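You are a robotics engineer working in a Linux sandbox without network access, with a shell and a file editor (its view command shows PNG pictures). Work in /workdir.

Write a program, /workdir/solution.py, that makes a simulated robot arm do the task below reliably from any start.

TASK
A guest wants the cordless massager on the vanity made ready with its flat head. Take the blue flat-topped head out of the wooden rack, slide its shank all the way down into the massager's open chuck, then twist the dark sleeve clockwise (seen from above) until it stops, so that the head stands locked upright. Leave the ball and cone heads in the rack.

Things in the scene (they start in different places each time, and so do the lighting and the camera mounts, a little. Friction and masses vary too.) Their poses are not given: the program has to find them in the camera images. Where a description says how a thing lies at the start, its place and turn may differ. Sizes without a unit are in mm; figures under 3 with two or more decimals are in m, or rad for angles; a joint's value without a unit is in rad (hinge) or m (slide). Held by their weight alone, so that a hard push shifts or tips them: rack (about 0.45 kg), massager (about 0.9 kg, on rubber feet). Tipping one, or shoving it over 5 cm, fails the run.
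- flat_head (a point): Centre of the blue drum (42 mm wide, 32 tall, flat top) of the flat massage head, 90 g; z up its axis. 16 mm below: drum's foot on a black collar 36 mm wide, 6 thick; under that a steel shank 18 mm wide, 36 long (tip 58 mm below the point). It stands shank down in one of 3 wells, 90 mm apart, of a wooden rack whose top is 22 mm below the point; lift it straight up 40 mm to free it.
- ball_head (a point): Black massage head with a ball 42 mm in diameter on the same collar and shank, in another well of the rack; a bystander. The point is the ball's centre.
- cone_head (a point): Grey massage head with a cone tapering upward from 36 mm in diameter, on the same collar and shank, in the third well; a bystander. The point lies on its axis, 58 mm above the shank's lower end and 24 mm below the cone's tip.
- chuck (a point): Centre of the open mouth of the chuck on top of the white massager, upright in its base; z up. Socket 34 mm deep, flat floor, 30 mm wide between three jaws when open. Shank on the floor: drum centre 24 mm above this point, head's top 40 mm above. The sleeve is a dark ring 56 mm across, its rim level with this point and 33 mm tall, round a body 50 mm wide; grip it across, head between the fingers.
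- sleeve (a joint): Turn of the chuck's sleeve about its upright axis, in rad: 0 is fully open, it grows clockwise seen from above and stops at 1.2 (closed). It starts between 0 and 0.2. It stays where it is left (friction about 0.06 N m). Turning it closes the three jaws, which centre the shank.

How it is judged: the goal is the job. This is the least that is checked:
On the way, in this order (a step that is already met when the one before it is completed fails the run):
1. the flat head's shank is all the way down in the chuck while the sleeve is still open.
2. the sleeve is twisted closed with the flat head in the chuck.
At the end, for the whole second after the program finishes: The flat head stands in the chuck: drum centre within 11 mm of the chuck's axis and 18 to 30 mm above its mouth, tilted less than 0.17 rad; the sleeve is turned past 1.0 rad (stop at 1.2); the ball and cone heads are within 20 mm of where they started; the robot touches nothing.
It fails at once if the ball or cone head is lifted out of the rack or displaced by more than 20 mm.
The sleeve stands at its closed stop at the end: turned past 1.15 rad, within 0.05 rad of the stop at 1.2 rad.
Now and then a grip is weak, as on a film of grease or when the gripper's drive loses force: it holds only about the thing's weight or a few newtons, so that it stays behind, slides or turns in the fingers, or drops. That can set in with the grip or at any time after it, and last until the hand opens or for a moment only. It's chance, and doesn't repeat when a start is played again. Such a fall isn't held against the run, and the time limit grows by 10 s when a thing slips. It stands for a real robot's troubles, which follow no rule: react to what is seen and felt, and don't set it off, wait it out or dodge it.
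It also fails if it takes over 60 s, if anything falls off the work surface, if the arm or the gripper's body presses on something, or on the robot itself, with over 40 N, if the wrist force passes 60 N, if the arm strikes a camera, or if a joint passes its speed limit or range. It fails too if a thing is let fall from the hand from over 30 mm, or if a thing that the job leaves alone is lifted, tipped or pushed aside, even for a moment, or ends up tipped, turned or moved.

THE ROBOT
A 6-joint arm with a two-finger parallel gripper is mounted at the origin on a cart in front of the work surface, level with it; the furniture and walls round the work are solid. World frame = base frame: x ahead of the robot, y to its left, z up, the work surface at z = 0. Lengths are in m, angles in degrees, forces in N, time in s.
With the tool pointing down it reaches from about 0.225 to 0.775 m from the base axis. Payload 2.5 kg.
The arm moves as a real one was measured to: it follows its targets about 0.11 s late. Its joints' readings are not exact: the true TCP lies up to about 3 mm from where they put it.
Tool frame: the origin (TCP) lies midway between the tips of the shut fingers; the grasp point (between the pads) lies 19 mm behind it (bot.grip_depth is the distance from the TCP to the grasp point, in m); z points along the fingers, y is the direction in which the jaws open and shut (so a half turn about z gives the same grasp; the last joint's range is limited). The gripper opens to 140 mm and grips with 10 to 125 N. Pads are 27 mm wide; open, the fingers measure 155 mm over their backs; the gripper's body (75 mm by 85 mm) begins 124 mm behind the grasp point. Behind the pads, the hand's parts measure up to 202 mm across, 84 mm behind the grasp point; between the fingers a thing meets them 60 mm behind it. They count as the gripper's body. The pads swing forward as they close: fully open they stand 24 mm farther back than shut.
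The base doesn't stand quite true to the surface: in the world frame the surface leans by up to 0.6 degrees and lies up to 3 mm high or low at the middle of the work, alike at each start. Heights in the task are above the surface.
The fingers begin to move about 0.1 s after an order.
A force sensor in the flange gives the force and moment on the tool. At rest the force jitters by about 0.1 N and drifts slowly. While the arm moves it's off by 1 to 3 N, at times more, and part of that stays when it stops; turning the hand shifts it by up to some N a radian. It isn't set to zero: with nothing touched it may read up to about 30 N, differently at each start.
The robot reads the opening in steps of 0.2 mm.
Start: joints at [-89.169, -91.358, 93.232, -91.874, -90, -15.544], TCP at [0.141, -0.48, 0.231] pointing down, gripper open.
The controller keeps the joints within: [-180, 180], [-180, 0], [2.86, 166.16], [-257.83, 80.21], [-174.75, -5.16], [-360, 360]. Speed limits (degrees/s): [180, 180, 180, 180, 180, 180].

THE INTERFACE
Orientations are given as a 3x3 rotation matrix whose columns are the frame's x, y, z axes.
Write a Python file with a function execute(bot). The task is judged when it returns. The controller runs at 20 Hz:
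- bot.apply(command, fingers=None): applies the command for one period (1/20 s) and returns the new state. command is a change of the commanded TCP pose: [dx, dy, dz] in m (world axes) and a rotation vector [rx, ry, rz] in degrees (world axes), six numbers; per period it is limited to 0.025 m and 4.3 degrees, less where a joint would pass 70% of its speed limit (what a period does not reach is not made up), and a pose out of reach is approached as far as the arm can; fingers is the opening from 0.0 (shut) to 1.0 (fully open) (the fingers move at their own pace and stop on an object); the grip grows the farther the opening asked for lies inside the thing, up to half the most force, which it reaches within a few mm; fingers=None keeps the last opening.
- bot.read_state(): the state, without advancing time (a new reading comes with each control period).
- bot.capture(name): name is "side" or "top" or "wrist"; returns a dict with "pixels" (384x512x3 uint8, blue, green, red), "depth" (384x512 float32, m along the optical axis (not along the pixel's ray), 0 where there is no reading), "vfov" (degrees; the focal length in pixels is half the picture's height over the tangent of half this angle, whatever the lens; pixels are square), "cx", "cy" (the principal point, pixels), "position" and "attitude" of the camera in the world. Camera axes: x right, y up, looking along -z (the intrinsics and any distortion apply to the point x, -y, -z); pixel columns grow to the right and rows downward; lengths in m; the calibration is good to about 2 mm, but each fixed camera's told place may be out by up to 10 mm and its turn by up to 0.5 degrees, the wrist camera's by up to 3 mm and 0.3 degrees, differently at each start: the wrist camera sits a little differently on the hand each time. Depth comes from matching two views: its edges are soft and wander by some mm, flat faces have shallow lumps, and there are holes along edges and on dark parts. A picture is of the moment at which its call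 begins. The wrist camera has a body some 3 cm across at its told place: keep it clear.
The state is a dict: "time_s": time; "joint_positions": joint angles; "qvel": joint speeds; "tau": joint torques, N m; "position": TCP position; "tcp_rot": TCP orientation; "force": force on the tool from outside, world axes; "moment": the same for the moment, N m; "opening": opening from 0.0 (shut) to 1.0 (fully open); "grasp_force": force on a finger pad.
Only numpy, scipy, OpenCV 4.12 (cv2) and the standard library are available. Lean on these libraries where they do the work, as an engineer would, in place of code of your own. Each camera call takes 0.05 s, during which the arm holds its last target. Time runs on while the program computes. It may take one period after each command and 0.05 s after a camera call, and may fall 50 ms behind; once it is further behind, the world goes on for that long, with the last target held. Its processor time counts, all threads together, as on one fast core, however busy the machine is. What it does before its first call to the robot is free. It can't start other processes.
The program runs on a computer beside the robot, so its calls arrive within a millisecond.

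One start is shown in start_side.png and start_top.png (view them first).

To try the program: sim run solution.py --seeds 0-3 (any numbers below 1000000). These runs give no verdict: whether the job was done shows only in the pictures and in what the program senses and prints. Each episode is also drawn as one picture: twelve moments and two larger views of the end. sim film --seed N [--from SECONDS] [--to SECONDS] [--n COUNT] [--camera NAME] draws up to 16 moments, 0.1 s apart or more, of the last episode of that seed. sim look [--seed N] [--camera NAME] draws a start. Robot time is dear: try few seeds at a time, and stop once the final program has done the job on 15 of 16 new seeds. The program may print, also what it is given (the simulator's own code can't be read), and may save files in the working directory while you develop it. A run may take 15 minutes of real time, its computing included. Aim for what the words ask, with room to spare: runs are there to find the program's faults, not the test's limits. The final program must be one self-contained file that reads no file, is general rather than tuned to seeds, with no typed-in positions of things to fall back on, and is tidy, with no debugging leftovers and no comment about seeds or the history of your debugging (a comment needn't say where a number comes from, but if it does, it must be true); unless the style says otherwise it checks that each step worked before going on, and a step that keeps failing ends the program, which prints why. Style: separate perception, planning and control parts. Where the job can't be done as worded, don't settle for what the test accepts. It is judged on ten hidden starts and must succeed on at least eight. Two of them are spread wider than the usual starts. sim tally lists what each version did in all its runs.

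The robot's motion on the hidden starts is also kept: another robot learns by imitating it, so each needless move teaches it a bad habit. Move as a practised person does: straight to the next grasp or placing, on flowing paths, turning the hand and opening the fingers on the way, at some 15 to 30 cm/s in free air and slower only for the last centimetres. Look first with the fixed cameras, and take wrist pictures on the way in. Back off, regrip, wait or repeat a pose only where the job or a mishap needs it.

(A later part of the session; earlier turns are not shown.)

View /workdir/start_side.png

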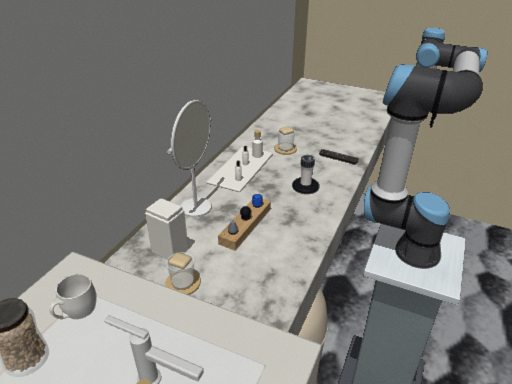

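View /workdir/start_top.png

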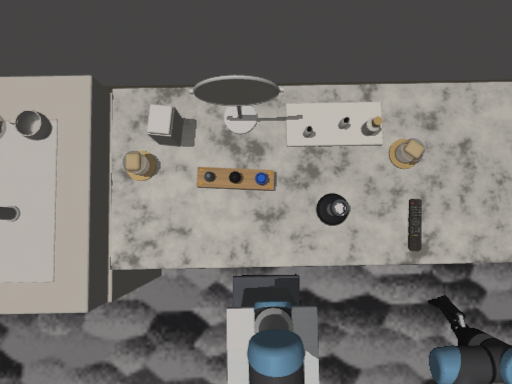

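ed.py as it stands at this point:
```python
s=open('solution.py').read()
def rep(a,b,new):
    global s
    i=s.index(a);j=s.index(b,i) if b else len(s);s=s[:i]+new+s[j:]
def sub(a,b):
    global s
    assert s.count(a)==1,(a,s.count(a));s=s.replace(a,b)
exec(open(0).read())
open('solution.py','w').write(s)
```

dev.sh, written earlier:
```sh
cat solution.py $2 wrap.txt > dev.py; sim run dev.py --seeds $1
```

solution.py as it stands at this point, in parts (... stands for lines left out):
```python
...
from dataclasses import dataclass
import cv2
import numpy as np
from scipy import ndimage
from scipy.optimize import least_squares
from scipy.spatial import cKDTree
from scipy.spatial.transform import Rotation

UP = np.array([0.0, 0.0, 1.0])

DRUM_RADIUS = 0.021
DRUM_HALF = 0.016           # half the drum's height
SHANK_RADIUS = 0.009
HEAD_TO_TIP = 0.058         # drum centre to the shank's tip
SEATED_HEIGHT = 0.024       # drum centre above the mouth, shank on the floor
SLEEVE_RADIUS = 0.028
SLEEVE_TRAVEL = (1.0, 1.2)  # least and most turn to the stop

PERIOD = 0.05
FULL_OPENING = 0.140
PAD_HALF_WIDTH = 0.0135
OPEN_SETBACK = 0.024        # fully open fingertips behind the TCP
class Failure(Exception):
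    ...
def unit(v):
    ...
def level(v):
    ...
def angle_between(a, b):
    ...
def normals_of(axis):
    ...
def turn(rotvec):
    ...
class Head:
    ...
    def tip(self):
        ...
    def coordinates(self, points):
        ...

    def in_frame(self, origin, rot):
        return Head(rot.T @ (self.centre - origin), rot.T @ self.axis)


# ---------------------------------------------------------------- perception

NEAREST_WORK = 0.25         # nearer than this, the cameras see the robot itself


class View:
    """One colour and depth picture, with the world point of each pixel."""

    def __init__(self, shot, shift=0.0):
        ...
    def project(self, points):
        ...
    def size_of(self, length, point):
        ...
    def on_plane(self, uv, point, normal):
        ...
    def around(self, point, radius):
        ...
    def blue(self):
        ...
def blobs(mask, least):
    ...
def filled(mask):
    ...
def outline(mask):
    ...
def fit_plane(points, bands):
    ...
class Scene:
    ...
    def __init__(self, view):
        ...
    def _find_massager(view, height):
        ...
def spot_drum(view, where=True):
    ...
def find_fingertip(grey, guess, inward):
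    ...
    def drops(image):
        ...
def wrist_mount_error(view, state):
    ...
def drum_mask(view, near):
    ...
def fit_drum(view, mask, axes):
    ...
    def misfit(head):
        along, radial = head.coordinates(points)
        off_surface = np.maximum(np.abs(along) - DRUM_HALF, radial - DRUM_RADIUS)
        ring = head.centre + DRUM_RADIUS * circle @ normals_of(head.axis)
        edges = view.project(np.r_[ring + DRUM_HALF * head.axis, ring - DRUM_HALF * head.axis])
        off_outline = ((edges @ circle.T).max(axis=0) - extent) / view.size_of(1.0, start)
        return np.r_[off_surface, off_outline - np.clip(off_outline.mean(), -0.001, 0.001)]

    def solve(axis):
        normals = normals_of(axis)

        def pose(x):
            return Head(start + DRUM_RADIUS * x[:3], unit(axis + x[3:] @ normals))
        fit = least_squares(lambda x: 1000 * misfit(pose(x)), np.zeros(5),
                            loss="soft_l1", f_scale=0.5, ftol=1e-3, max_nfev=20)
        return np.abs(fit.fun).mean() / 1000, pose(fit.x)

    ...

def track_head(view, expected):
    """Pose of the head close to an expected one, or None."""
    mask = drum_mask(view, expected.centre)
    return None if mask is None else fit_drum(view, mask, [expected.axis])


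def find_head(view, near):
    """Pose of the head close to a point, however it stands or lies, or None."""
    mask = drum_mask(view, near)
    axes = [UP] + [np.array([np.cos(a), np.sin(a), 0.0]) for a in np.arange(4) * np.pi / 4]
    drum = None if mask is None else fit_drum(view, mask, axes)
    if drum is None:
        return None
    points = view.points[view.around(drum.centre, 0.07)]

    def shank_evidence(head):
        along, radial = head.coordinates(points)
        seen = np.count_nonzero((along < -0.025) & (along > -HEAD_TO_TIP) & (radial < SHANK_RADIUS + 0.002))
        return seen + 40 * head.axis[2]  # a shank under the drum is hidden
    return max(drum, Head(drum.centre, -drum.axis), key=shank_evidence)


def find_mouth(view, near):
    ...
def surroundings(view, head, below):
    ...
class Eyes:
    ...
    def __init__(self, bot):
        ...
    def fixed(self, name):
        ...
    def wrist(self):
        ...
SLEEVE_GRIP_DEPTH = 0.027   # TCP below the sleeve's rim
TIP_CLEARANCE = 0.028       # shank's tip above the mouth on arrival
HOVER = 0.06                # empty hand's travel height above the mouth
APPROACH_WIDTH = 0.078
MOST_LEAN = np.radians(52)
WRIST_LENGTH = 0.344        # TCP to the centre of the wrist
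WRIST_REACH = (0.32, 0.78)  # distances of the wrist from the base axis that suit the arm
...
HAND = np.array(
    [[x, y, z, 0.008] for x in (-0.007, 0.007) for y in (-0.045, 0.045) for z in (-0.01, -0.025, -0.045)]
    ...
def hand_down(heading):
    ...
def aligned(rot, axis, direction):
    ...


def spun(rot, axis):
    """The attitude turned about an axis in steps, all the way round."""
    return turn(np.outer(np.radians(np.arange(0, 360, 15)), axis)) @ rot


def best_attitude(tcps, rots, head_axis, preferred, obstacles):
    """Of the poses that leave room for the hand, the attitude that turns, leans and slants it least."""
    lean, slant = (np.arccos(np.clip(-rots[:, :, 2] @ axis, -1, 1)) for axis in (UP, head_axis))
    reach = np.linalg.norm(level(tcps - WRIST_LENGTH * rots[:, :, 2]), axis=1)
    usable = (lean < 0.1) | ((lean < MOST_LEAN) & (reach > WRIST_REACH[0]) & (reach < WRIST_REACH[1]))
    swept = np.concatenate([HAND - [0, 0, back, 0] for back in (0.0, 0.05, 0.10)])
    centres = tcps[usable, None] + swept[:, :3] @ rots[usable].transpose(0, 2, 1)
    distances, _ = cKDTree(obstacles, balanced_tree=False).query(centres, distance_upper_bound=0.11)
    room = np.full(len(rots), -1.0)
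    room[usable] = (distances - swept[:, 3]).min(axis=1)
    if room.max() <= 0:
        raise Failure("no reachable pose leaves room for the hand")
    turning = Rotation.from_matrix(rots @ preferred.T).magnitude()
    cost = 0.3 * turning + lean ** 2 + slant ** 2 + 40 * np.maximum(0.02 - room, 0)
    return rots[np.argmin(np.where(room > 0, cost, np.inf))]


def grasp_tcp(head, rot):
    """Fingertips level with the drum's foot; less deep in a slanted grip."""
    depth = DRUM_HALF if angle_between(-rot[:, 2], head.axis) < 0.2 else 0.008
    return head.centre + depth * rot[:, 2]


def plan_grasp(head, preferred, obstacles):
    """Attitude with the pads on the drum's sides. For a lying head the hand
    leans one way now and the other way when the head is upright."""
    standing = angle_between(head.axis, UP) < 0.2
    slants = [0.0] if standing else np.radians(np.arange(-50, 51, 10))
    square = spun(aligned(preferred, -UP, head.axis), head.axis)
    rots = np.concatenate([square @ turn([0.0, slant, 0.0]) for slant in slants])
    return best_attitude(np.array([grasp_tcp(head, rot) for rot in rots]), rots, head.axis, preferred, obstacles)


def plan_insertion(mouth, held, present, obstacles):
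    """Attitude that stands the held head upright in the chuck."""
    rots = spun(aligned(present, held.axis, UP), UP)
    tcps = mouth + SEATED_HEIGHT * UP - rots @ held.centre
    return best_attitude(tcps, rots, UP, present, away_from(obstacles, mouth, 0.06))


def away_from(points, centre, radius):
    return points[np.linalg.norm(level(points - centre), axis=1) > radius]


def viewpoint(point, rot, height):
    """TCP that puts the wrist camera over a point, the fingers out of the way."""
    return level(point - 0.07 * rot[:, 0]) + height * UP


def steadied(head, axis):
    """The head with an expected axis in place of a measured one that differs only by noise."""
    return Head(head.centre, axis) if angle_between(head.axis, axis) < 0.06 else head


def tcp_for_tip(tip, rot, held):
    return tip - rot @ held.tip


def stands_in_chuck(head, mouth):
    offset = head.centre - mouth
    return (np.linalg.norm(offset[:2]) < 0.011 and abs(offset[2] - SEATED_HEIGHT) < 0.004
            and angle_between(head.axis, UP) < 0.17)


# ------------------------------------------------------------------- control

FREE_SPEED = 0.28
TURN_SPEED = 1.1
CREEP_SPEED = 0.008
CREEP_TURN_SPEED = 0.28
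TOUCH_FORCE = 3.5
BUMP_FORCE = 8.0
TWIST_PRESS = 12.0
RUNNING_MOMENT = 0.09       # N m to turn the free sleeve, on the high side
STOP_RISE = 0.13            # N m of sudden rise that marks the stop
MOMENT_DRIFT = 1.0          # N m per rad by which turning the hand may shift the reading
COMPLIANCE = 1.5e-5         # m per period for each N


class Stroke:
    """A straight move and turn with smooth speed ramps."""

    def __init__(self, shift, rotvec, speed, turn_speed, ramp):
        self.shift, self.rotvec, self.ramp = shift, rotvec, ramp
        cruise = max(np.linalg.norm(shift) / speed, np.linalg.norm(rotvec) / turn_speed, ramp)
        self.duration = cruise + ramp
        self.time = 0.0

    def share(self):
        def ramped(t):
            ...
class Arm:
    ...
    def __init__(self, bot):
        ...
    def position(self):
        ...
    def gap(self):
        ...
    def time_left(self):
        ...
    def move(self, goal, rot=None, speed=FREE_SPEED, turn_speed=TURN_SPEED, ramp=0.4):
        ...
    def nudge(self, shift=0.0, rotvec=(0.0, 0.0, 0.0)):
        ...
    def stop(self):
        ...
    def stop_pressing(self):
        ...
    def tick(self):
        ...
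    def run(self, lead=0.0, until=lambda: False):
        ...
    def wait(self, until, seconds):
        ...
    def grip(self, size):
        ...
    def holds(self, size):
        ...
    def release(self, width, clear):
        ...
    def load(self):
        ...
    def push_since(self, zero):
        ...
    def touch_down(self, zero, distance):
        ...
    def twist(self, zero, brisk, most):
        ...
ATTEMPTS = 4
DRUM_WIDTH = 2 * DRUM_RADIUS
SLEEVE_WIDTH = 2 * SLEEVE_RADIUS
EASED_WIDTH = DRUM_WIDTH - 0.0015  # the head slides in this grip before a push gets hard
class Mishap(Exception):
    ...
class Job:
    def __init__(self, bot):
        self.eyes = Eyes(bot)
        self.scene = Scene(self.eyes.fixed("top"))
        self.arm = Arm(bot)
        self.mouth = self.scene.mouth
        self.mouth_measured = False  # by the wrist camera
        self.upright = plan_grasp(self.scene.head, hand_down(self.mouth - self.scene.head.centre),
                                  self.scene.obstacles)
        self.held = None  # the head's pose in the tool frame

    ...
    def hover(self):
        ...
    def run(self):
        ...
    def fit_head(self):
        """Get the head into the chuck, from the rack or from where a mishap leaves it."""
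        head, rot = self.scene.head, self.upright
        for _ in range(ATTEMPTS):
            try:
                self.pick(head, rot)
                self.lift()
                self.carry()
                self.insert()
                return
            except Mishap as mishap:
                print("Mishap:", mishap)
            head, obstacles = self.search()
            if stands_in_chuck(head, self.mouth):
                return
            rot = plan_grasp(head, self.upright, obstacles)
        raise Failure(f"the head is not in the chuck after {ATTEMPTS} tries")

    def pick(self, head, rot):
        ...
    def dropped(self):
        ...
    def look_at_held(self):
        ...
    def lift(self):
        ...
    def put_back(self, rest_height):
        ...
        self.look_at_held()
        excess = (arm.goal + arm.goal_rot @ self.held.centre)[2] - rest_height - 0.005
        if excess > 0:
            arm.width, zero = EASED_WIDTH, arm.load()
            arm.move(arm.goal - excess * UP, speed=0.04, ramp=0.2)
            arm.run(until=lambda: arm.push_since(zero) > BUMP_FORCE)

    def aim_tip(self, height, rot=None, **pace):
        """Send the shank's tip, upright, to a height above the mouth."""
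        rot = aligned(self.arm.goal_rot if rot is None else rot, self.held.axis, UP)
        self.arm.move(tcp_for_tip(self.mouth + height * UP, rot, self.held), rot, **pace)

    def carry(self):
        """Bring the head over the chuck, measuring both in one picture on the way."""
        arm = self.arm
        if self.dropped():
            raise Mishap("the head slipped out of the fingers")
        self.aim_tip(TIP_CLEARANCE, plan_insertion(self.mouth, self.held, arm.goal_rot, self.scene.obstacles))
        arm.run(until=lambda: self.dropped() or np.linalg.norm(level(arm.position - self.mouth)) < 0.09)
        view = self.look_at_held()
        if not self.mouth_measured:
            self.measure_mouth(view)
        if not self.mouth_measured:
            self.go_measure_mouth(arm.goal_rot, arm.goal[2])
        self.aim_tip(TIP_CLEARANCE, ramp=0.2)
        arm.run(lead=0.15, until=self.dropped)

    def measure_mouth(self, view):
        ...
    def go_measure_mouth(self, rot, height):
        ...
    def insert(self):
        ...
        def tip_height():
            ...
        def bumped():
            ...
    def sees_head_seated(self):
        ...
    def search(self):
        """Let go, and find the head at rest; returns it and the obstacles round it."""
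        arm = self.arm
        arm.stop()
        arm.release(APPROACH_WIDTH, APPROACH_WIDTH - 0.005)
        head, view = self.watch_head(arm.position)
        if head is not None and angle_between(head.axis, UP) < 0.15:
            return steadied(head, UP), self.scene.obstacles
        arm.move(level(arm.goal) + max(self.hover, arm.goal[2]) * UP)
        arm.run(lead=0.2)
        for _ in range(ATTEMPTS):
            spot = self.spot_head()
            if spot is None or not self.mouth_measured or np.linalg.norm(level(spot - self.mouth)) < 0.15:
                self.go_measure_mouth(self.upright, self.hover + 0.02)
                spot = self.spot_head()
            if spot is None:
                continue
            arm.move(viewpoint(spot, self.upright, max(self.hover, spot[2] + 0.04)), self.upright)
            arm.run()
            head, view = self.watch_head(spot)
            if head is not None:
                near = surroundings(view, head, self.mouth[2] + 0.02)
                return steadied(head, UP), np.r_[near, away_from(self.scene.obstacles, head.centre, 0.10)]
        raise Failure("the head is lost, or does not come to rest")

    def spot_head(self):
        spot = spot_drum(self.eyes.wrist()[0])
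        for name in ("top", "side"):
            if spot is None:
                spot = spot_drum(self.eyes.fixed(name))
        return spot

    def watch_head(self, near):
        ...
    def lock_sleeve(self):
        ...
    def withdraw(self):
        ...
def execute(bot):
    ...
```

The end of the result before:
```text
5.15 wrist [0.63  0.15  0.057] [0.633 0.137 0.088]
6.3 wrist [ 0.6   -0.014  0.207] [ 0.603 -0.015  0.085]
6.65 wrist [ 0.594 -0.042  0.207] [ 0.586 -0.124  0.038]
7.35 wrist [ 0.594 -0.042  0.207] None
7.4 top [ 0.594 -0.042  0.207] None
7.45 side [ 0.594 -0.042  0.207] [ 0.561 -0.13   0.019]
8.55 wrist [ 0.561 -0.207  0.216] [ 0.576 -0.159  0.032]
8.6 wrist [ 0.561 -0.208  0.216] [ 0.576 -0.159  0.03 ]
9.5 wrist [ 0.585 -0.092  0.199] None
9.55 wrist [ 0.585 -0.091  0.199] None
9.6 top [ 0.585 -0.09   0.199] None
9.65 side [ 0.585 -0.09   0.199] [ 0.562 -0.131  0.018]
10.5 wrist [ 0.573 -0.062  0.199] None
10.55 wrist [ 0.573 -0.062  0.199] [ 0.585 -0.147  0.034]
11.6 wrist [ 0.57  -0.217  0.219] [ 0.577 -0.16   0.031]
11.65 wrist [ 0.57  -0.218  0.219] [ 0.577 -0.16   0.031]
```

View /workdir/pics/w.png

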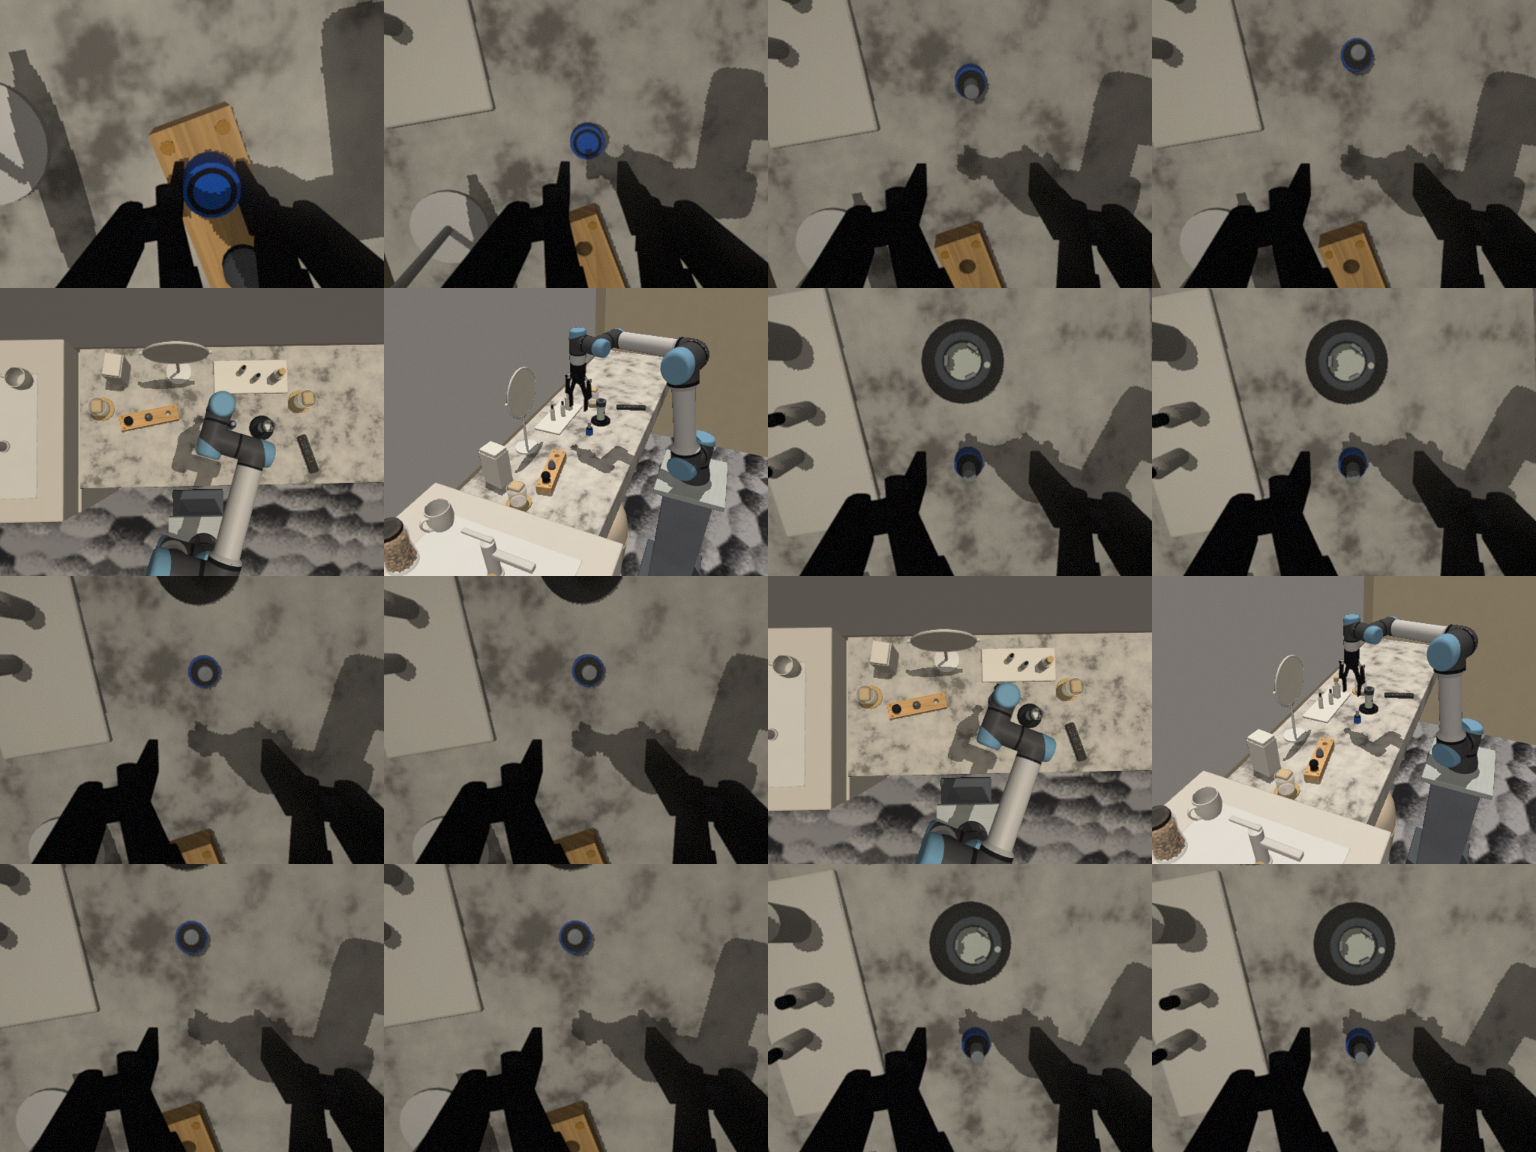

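```bash
cd /workdir; python3 ed.py <<'E'
sub("SHANK_RADIUS = 0.009\n","COLLAR_RADIUS = 0.018\nHEAD_TO_SHANK = 0.022       # drum centre to the collar's underside\nSHANK_RADIUS = 0.009\n")
sub('''        off_surface = np.maximum(np.abs(along) - DRUM_HALF, radial - DRUM_RADIUS)
''','''        off_surface = np.min([np.max([along - DRUM_HALF, -along - foot, radial - radius], axis=0)
                              for foot, radius in HEAD_CYLINDERS], axis=0)
''')
sub("NEAREST_WORK = 0.25 ","HEAD_CYLINDERS = [(DRUM_HALF, DRUM_RADIUS), (HEAD_TO_SHANK, COLLAR_RADIUS), (HEAD_TO_TIP, SHANK_RADIUS)]\nNEAREST_WORK = 0.25 ")
sub("np.abs(fit.fun).mean() / 1000, pose","np.minimum(np.abs(fit.fun) / 1000, 0.003).mean(), pose")
sub('''def find_head(view, near):
    """Pose of the head close to a point, however it stands or lies, or None."""
''','''def find_upended(view, near):
    """The head standing on its flat top, known by the shank's tip over the collar, or None."""
    points = view.points[view.around(near, 0.055) & (view.points[..., 2] < near[2] + 0.08)]
    if len(points) < 500:
        return None
    tip = np.median(points[points[:, 2] > np.sort(points[:, 2])[-30] - 0.003], axis=0).astype(float)
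    head = Head(tip - HEAD_TO_TIP * UP, -UP)
    along, radial = head.coordinates(points)
    collar = along[(radial > SHANK_RADIUS + 0.003) & (radial < COLLAR_RADIUS - 0.001)]
    fits = len(collar) > 50 and np.mean(np.abs(collar + HEAD_TO_SHANK) < 0.004) > 0.6
    return head if fits else None


def find_head(view, near):
    """Pose of the head close to a point, however it stands or lies, or None."""
    upended = find_upended(view, near)
    if upended is not None:
        return upended
''')
sub('''[::3]

''','''[::3]
        bare = cv2.medianBlur(np.uint8(np.abs(height) < 0.01), 5)
        room = cv2.distanceTransform(bare, cv2.DIST_L2, 3)[::3, ::3] / view.size_of(1.0, surface)
        roomy = (room > 0.03) & np.isfinite(height[::3, ::3])
        self.bare_spots, self.bare_radii = level(view.points[::3, ::3][roomy]), room[roomy]

''')
rep("def best_attitude","def away_from",'''def best_attitude(tcps, rots, head_axis, preferred, obstacles):
    """Cost and attitude of the pose that turns, leans and slants the hand least and leaves it room.

    The cost is infinite if no pose will do.
    """
    lean, slant = (np.arccos(np.clip(-rots[:, :, 2] @ axis, -1, 1)) for axis in (UP, head_axis))
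    reach = np.linalg.norm(level(tcps - WRIST_LENGTH * rots[:, :, 2]), axis=1)
    usable = (lean < 0.1) | ((lean < MOST_LEAN) & (reach > WRIST_REACH[0]) & (reach < WRIST_REACH[1]))
    swept = np.concatenate([HAND - [0, 0, back, 0] for back in (0.0, 0.05, 0.10)])
    centres = tcps[usable, None] + swept[:, :3] @ rots[usable].transpose(0, 2, 1)
    room = np.full(len(rots), -1.0)
    room[usable] = (obstacles.query(centres, distance_upper_bound=0.11)[0] - swept[:, 3]).min(axis=1)
    turning = Rotation.from_matrix(rots @ preferred.T).magnitude()
    cost = 0.3 * turning + lean ** 2 + np.minimum(slant, MOST_LEAN) ** 2 + 40 * np.maximum(0.02 - room, 0)
    cost[room <= 0] = np.inf
    return cost.min(), rots[cost.argmin()]


def attitude_of(plan, purpose):
    cost, rot = plan
    if np.isinf(cost):
        raise Failure(f"the hand has no room or reach to {purpose}")
    return rot


def grasp_tcp(head, rot):
    """Fingertips level with the drum's foot; in a slanted grip less deep, and clear of what it lies on."""
    if -rot[:, 2] @ head.axis > 0.99:
        return head.centre + DRUM_HALF * rot[:, 2]
    offset = 0.008 * rot[:, 2]
    drum_hangs = DRUM_HALF * abs(head.axis[2]) + DRUM_RADIUS * np.hypot(*head.axis[:2])
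    pads_hang = PAD_HALF_WIDTH * abs(rot[2, 0]) - offset[2]
    return head.centre + offset + max(pads_hang + 0.004 - drum_hangs, 0.0) * UP


def best_grasp(head, slants, preferred, obstacles):
    """Cost and attitude with the pads on the drum's sides, the fingers at one of the slants to its axis."""
    square = spun(aligned(preferred, -UP, head.axis), head.axis)
    if abs(head.axis[2]) < 0.98:
        jaws = unit(np.cross(UP, head.axis))
        square = spun(np.column_stack([np.cross(head.axis, jaws), jaws, -head.axis]), head.axis)
    rots = np.concatenate([square @ turn([0.0, slant, 0.0]) for slant in np.union1d(slants, -slants)])
    tcps = np.array([grasp_tcp(head, rot) for rot in rots])
    return best_attitude(tcps, rots, head.axis, preferred, obstacles)


def plan_grasp(head, preferred, obstacles):
    """The grasp's attitude, and whether the head can go into the chuck in it.

    With a lying head the hand leans one way now, and the other way once the head is upright.
    """
    slants = np.zeros(1) if head.axis[2] > 0.98 else np.radians(np.arange(0, 51, 10))
    cost, rot = best_grasp(head, slants, preferred, obstacles)
    if np.isfinite(cost):
        return rot, True
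    steep = np.radians(np.arange(60, 136, 15))
    return attitude_of(best_grasp(head, steep, preferred, obstacles), "grip the head"), False


def plan_laying(scene, held, position, present, obstacles):
    """TCP and attitude that lay the held head on bare surface, pointing so that a better grasp fits."""
    spots = scene.bare_spots
    off_reach = np.abs(np.linalg.norm(spots, axis=1) - np.mean(WRIST_REACH))
    merit = scene.bare_radii - 0.15 * np.linalg.norm(spots - level(position), axis=1) - 0.2 * off_reach
    centre = spots[merit.argmax()] + DRUM_RADIUS * UP
    plans = []
    for axis in spun(np.eye(3), UP)[::2, :, 0]:
        jaws = np.cross(UP, axis)
        rots = np.array([Rotation.align_vectors([axis, side * jaws], [held.axis, [0, 1, 0]])[0].as_matrix()
                         for side in (1, -1)])
        cost, rot = best_attitude(centre - rots @ held.centre, rots, axis, present, obstacles)
        plans.append((cost + best_grasp(Head(centre, axis), np.radians([45]), rot, obstacles)[0], rot))
    rot = attitude_of(min(plans, key=lambda plan: plan[0]), "lay the head down")
    return centre - rot @ held.centre, rot


def plan_insertion(mouth, held, present, obstacles):
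    """Attitude that stands the held head upright in the chuck."""
    rots = spun(aligned(present, held.axis, UP), UP)
    tcps = mouth + SEATED_HEIGHT * UP - rots @ held.centre
    return attitude_of(best_attitude(tcps, rots, UP, present, obstacles), "put the head in the chuck")


''')
sub('''        self.upright = plan_grasp(self.scene.head, hand_down(self.mouth - self.scene.head.centre),
                                  self.scene.obstacles)
''','''        self.obstacles = cKDTree(self.scene.obstacles)
        self.round_chuck = cKDTree(away_from(self.scene.obstacles, self.mouth, 0.06))
        camera_leading = hand_down(self.mouth - self.scene.head.centre)
        self.upright, _ = plan_grasp(self.scene.head, camera_leading, self.obstacles)
''')
rep("        head, rot = self.scene.head, self.upright","    def pick",'''        head, rot, direct = self.scene.head, self.upright, True
        for _ in range(ATTEMPTS):
            try:
                self.pick(head, rot)
                self.lift()
                if direct:
                    self.carry()
                    self.insert()
                    return
                self.lay_down()
            except Mishap as mishap:
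                print("Mishap:", mishap)
            head, obstacles = self.search()
            if stands_in_chuck(head, self.mouth):
                return
            rot, direct = plan_grasp(head, self.upright, obstacles)
        raise Failure(f"the head is not in the chuck after {ATTEMPTS} tries")

''')
sub("arm.goal_rot, self.scene.obstacles))","arm.goal_rot, self.round_chuck))")
sub("    def aim_tip(",'''    def lay_down(self):
        """Lay an awkwardly held head where it can be gripped better."""
        arm = self.arm
        arm.run()
        tcp, rot = plan_laying(self.scene, self.held, arm.goal, arm.goal_rot, self.obstacles)
        arm.move(level(tcp) + arm.goal[2] * UP, rot)
        arm.run(lead=0.3)
        arm.move(tcp + 0.010 * UP, speed=0.16)
        arm.run(lead=0.1)
        arm.width = EASED_WIDTH
        arm.touch_down(arm.load(), 0.018)

    def aim_tip(''')
rep("        head, view = self.watch_head(arm.position)","    def spot_head",'''        head, view = self.watch_head(arm.position)
        if head is not None and angle_between(head.axis, UP) < 0.15:
            return steadied(head, UP), self.obstacles
        arm.move(level(arm.goal) + max(self.hover, arm.goal[2]) * UP)
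        arm.run(lead=0.2)
        spot = self.spot_head()
        if spot is None or not self.mouth_measured or np.linalg.norm(level(spot - self.mouth)) < 0.10:
            self.go_measure_mouth(self.upright, self.hover + 0.02)
        for _ in range(ATTEMPTS):
            if spot is not None:
                arm.move(viewpoint(spot, self.upright, max(self.hover, spot[2] + 0.04)), self.upright)
                arm.run()
                head, view = self.watch_head(spot)
                if head is not None:
                    near = surroundings(view, head, self.mouth[2] + 0.02)
                    far = away_from(self.scene.obstacles, head.centre, 0.08)
                    return steadied(head, UP), cKDTree(np.r_[near, far])
            spot = self.spot_head()
        raise Failure("the head is lost, or does not come to rest")

''')
E
sed -i "s/for _n in ('find_head',)/for _n in ('find_head','plan_grasp','plan_laying')/; s/r if n\[:4\]!='plan' else (r\[:,0\],r\[:,2\])/' '.join(str(r).split())/" wrap.txt
sh dev.sh 1-4 f_drop.txt
```

```text
seed 1: ran (44.96 s, 0.31 s of it while the program computed)
  peaks (forces smoothed over 0.04 s; joint_speed as a share of its limit): {'wrist_N': 13.11, 'joint_speed': 0.53}
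  printed:
       plan_grasp (array([[-0.1607, -0.987 , 0. ], [-0.987 , 0.1607, 0. ], [ 0. , 0. , -1. ]]), True) 4ms
    Mishap: the head slipped out of the fingers
       find_head None 7ms
       find_head Head(centre=array([ 0.5751, -0.144 , 0.0156]), axis=array([-0., -0., -1.])) 4ms
       find_head Head(centre=array([ 0.5756, -0.1436, 0.0159]), axis=array([-0., -0., -1.])) 0ms
       seat [  16.5  143.8 -123. ] 3.142
       plan_grasp (array([[ 0.5739, -0.5842, 0.5739], [-0.4131, -0.8116, -0.4131], [ 0.7071, 0. , -0.7071]]), False) 11ms
       held [-2.8 -0.  -4.4] [-0.71 -0.    0.71]
       plan_laying (array([ 0.4903, -0.0359, 0.0158]), array([[ 0.3536, -0.866 , -0.3536], [-0.6124, -0.5 , 0.6124], [-0.7071, -0. , -0.7071]])) 20ms
       find_head Head(centre=array([ 0.4914, -0.0375, 0.0208]), axis=array([-0.5019, 0.8647, 0.0219])) 55ms
       find_head Head(centre=array([ 0.4913, -0.0375, 0.0209]), axis=array([-0.5001, 0.8657, 0.0232])) 51ms
       find_head Head(centre=array([ 0.492 , -0.0374, 0.0216]), axis=array([-0.4999, 0.8657, 0.0277])) 51ms
       find_head Head(centre=array([ 0.4921, -0.0375, 0.0216]), axis=array([-0.4964, 0.8676, 0.0286])) 45ms
       seat [ -67.1  249.9 -117.3] 1.542
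       plan_grasp (array([[ 0.4964, -0.868 , -0.0142], [-0.8676, -0.4966, 0.0248], [-0.0286, 0. , -0.9996]]), False) 87ms
       held [ 1.   0.1 -7.3] [-1.  0. -0.]
       plan_laying (array([ 0.4905, -0.036 , 0.0137]), array([[ 0.5 , -0.866, 0. ], [-0.866, -0.5 , -0. ], [ 0. , 0. , -1. ]])) 22ms
       find_head Head(centre=array([ 0.4916, -0.0375, 0.0215]), axis=array([-0.5059, 0.8608, 0.0556])) 58ms
       find_head Head(centre=array([ 0.4913, -0.0369, 0.0212]), axis=array([-0.5049, 0.8627, 0.0289])) 58ms
       find_head Head(centre=array([ 0.4917, -0.0374, 0.0215]), axis=array([-0.491 , 0.8709, 0.0235])) 51ms
       find_head Head(centre=array([ 0.4917, -0.0376, 0.0216]), axis=array([-0.4946, 0.869 , 0.0112])) 58ms
       seat [ -67.4  249.9 -117.3] 1.56
       plan_grasp (array([[ 0.4946, -0.8691, -0.0056], [-0.869 , -0.4946, 0.0098], [-0.0112, 0. , -0.9999]]), False) 83ms
       held [ 0.4  0.1 -7.1] [-1.  0. -0.]
       plan_laying (array([ 0.4908, -0.0364, 0.0139]), array([[ 0.5 , -0.866, 0. ], [-0.866, -0.5 , -0. ], [ 0. , 0. , -1. ]])) 21ms
       find_head Head(centre=array([ 0.4911, -0.037 , 0.0212]), axis=array([-0.4859, 0.8736, 0.0267])) 51ms
       find_head Head(centre=array([ 0.4911, -0.0371, 0.0212]), axis=array([-0.4909, 0.8704, 0.0373])) 56ms
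       find_head Head(centre=array([ 0.4917, -0.0374, 0.0216]), axis=array([-0.4965, 0.8678, 0.0196])) 60ms
       find_head Head(centre=array([ 0.4917, -0.0375, 0.0215]), axis=array([-0.5066, 0.8622, 0.0004])) 51ms
       seat [ -67.4  249.9 -117.4] 1.57
       plan_grasp (array([[ 0.5066, -0.8622, -0.0002], [-0.8622, -0.5066, 0.0004], [-0.0004, 0. , -1. ]]), False) 75ms
    Stopped: the head is not in the chuck after 4 tries
    log 4719319 t 43.6
seed 2: ran (24.2 s)
  peaks (forces smoothed over 0.04 s; joint_speed as a share of its limit): {'wrist_N': 10.29, 'joint_speed': 0.47}
  printed:
       plan_grasp (array([[-0.1189, -0.9929, 0. ], [-0.9929, 0.1189, 0. ], [ 0. , 0. , -1. ]]), True) 0ms
    Mishap: the head slipped out of the fingers
       find_head None 7ms
       find_head Head(centre=array([ 0.58 , -0.0362, 0.0242]), axis=array([-0.0733, -0.9523, 0.2961])) 51ms
       find_head Head(centre=array([ 0.5797, -0.0367, 0.0241]), axis=array([-0.1124, -0.9519, 0.2849])) 36ms
       seat [  19.2  105.7 -115.8] 1.282
       plan_grasp (array([[-0.1173, -0.9931, -0.0032], [-0.9927, 0.1173, -0.0269], [ 0.0271, -0. , -0.9996]]), False) 27ms
       held [-0.2 -0.1 -7.1] [ 0.97  0.   -0.26]
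       plan_laying (array([0.4525, 0.0318, 0.0141]), array([[-0. , -1. , 0. ], [-0.9659, 0. , 0.2588], [-0.2588, 0. , -0.9659]])) 15ms
       find_head Head(centre=array([0.453 , 0.03 , 0.0212]), axis=array([ 0.0225, -0.9996, -0.015 ])) 55ms
       find_head Head(centre=array([0.453 , 0.0313, 0.021 ]), axis=array([ 0.0456, -0.9983, 0.0361])) 59ms
       find_head Head(centre=array([0.4531, 0.03 , 0.0211]), axis=array([ 0.0287, -0.9994, -0.0178])) 63ms
       find_head Head(centre=array([0.4533, 0.0317, 0.0209]), axis=array([-0.043 , -0.9921, 0.1176])) 77ms
       find_head Head(centre=array([0.4531, 0.0316, 0.0209]), axis=array([-0.0464, -0.9956, 0.0819])) 71ms
       find_head Head(centre=array([0.453 , 0.0286, 0.0225]), axis=array([-0.0451, -0.9989, 0.0106])) 39ms
       find_head Head(centre=array([0.453 , 0.0286, 0.0225]), axis=array([-0.0288, -0.998 , 0.0572])) 43ms
       seat [-107.5  171.  -117.5] 1.514
       plan_grasp (array([[-0.0231, -0.9996, 0.0172], [-0.8012, 0.0288, 0.5977], [-0.598 , 0. , -0.8015]]), True) 19ms
       held [-0.2 -0.1 -6.9] [ 0.81  0.01 -0.59]
    Stopped: the hand has no room or reach to put the head in the chuck
    log 4618397 t 22.9
seed 3: ran (35.5 s, 0.05 s of it while the program computed)
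  peaks (forces smoothed over 0.04 s; joint_speed as a share of its limit): {'wrist_N': 13.4, 'joint_speed': 0.4}
  printed:
       plan_grasp (array([[-0.0646, -0.9979, 0. ], [-0.9979, 0.0646, 0. ], [ 0. , 0. , -1. ]]), True) 0ms
    Mishap: the head slipped out of the fingers
       find_head None 7ms
       find_head Head(centre=array([0.4663, 0.0426, 0.0173]), axis=array([-0., -0., -1.])) 0ms
       find_head Head(centre=array([0.4664, 0.043 , 0.0173]), axis=array([-0., -0., -1.])) 0ms
       seat [ -64.7  203.3 -122.4] 3.142
       plan_grasp (array([[-0.1385, -0.9806, 0.1385], [-0.6934, 0.1959, 0.6934], [-0.7071, 0. , -0.7071]]), False) 35ms
       held [ 1.9  0.1 -4.9] [ 0.71 -0.    0.71]
       plan_laying (array([0.4437, 0.0209, 0.0162]), array([[-0.3536, -0.866 , -0.3536], [-0.6124, 0.5 , -0.6124], [ 0.7071, 0. , -0.7071]])) 17ms
       find_head Head(centre=array([0.4455, 0.0233, 0.0223]), axis=array([-0.5013, -0.8644, 0.04 ])) 54ms
       find_head Head(centre=array([0.4455, 0.0233, 0.0222]), axis=array([-0.4919, -0.8684, 0.0623])) 49ms
       find_head Head(centre=array([0.4467, 0.023 , 0.0219]), axis=array([-0.4918, -0.8706, 0.0134])) 57ms
       find_head Head(centre=array([0.4466, 0.0233, 0.022 ]), axis=array([-0.4997, -0.8662, 0.0018])) 52ms
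       seat [ -84.6  183.6 -117.7] 1.569
       plan_grasp (array([[-0.3834, -0.8662, 0.3205], [-0.6646, 0.4997, 0.5556], [-0.6414, 0. , -0.7672]]), True) 15ms
       held [-0.1  0.1 -7.3] [ 0.77 -0.   -0.64]
       held [-0.   0.1 -7.2] [ 0.77 -0.   -0.64]
       held [-0.2  0.1 -7.3] [ 0.77 -0.   -0.64]
       seat [ 1.2  0.3 25.3] 0.017
       twist True 1.03 Mz med 0.156 max-before 0.174 last [0.15 0.14 0.13 0.42 0.43] Fxy max 7.2
       seat [-0.3 -0.4 24.5] 0.022
    Done: the flat head stands locked in the chuck.
    log 4766015 t 34.15
seed 4: ran (9.72 s, 0.07 s of it while the program computed)
  peaks (forces smoothed over 0.04 s; joint_speed as a share of its limit): {'wrist_N': 7.25, 'joint_speed': 0.27}
  printed:
       plan_grasp (array([[ 0.0523, -0.9986, 0. ], [-0.9986, -0.0523, 0. ], [ 0. , 0. , -1. ]]), True) 4ms
    Mishap: the head slipped out of the fingers
       find_head None 4ms
       find_head Head(centre=array([0.4809, 0.0213, 0.0213]), axis=array([-0.4981, 0.8671, 0.0067])) 47ms
       find_head Head(centre=array([0.481 , 0.0215, 0.0212]), axis=array([-0.4977, 0.8674, 0.0022])) 43ms
       seat [ -45.1  122.5 -118.4] 1.569
    Stopped: the hand has no room or reach to grip the head
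    log 4749222 t 8.4167
seed 1 drawn, picture: /workdir/pics/film_39_1.png
seed 2 drawn, picture: /workdir/pics/film_39_2.png
seed 3 drawn, picture: /workdir/pics/film_39_3.png
seed 4 drawn, picture: /workdir/pics/film_39_4.png
4 run
```

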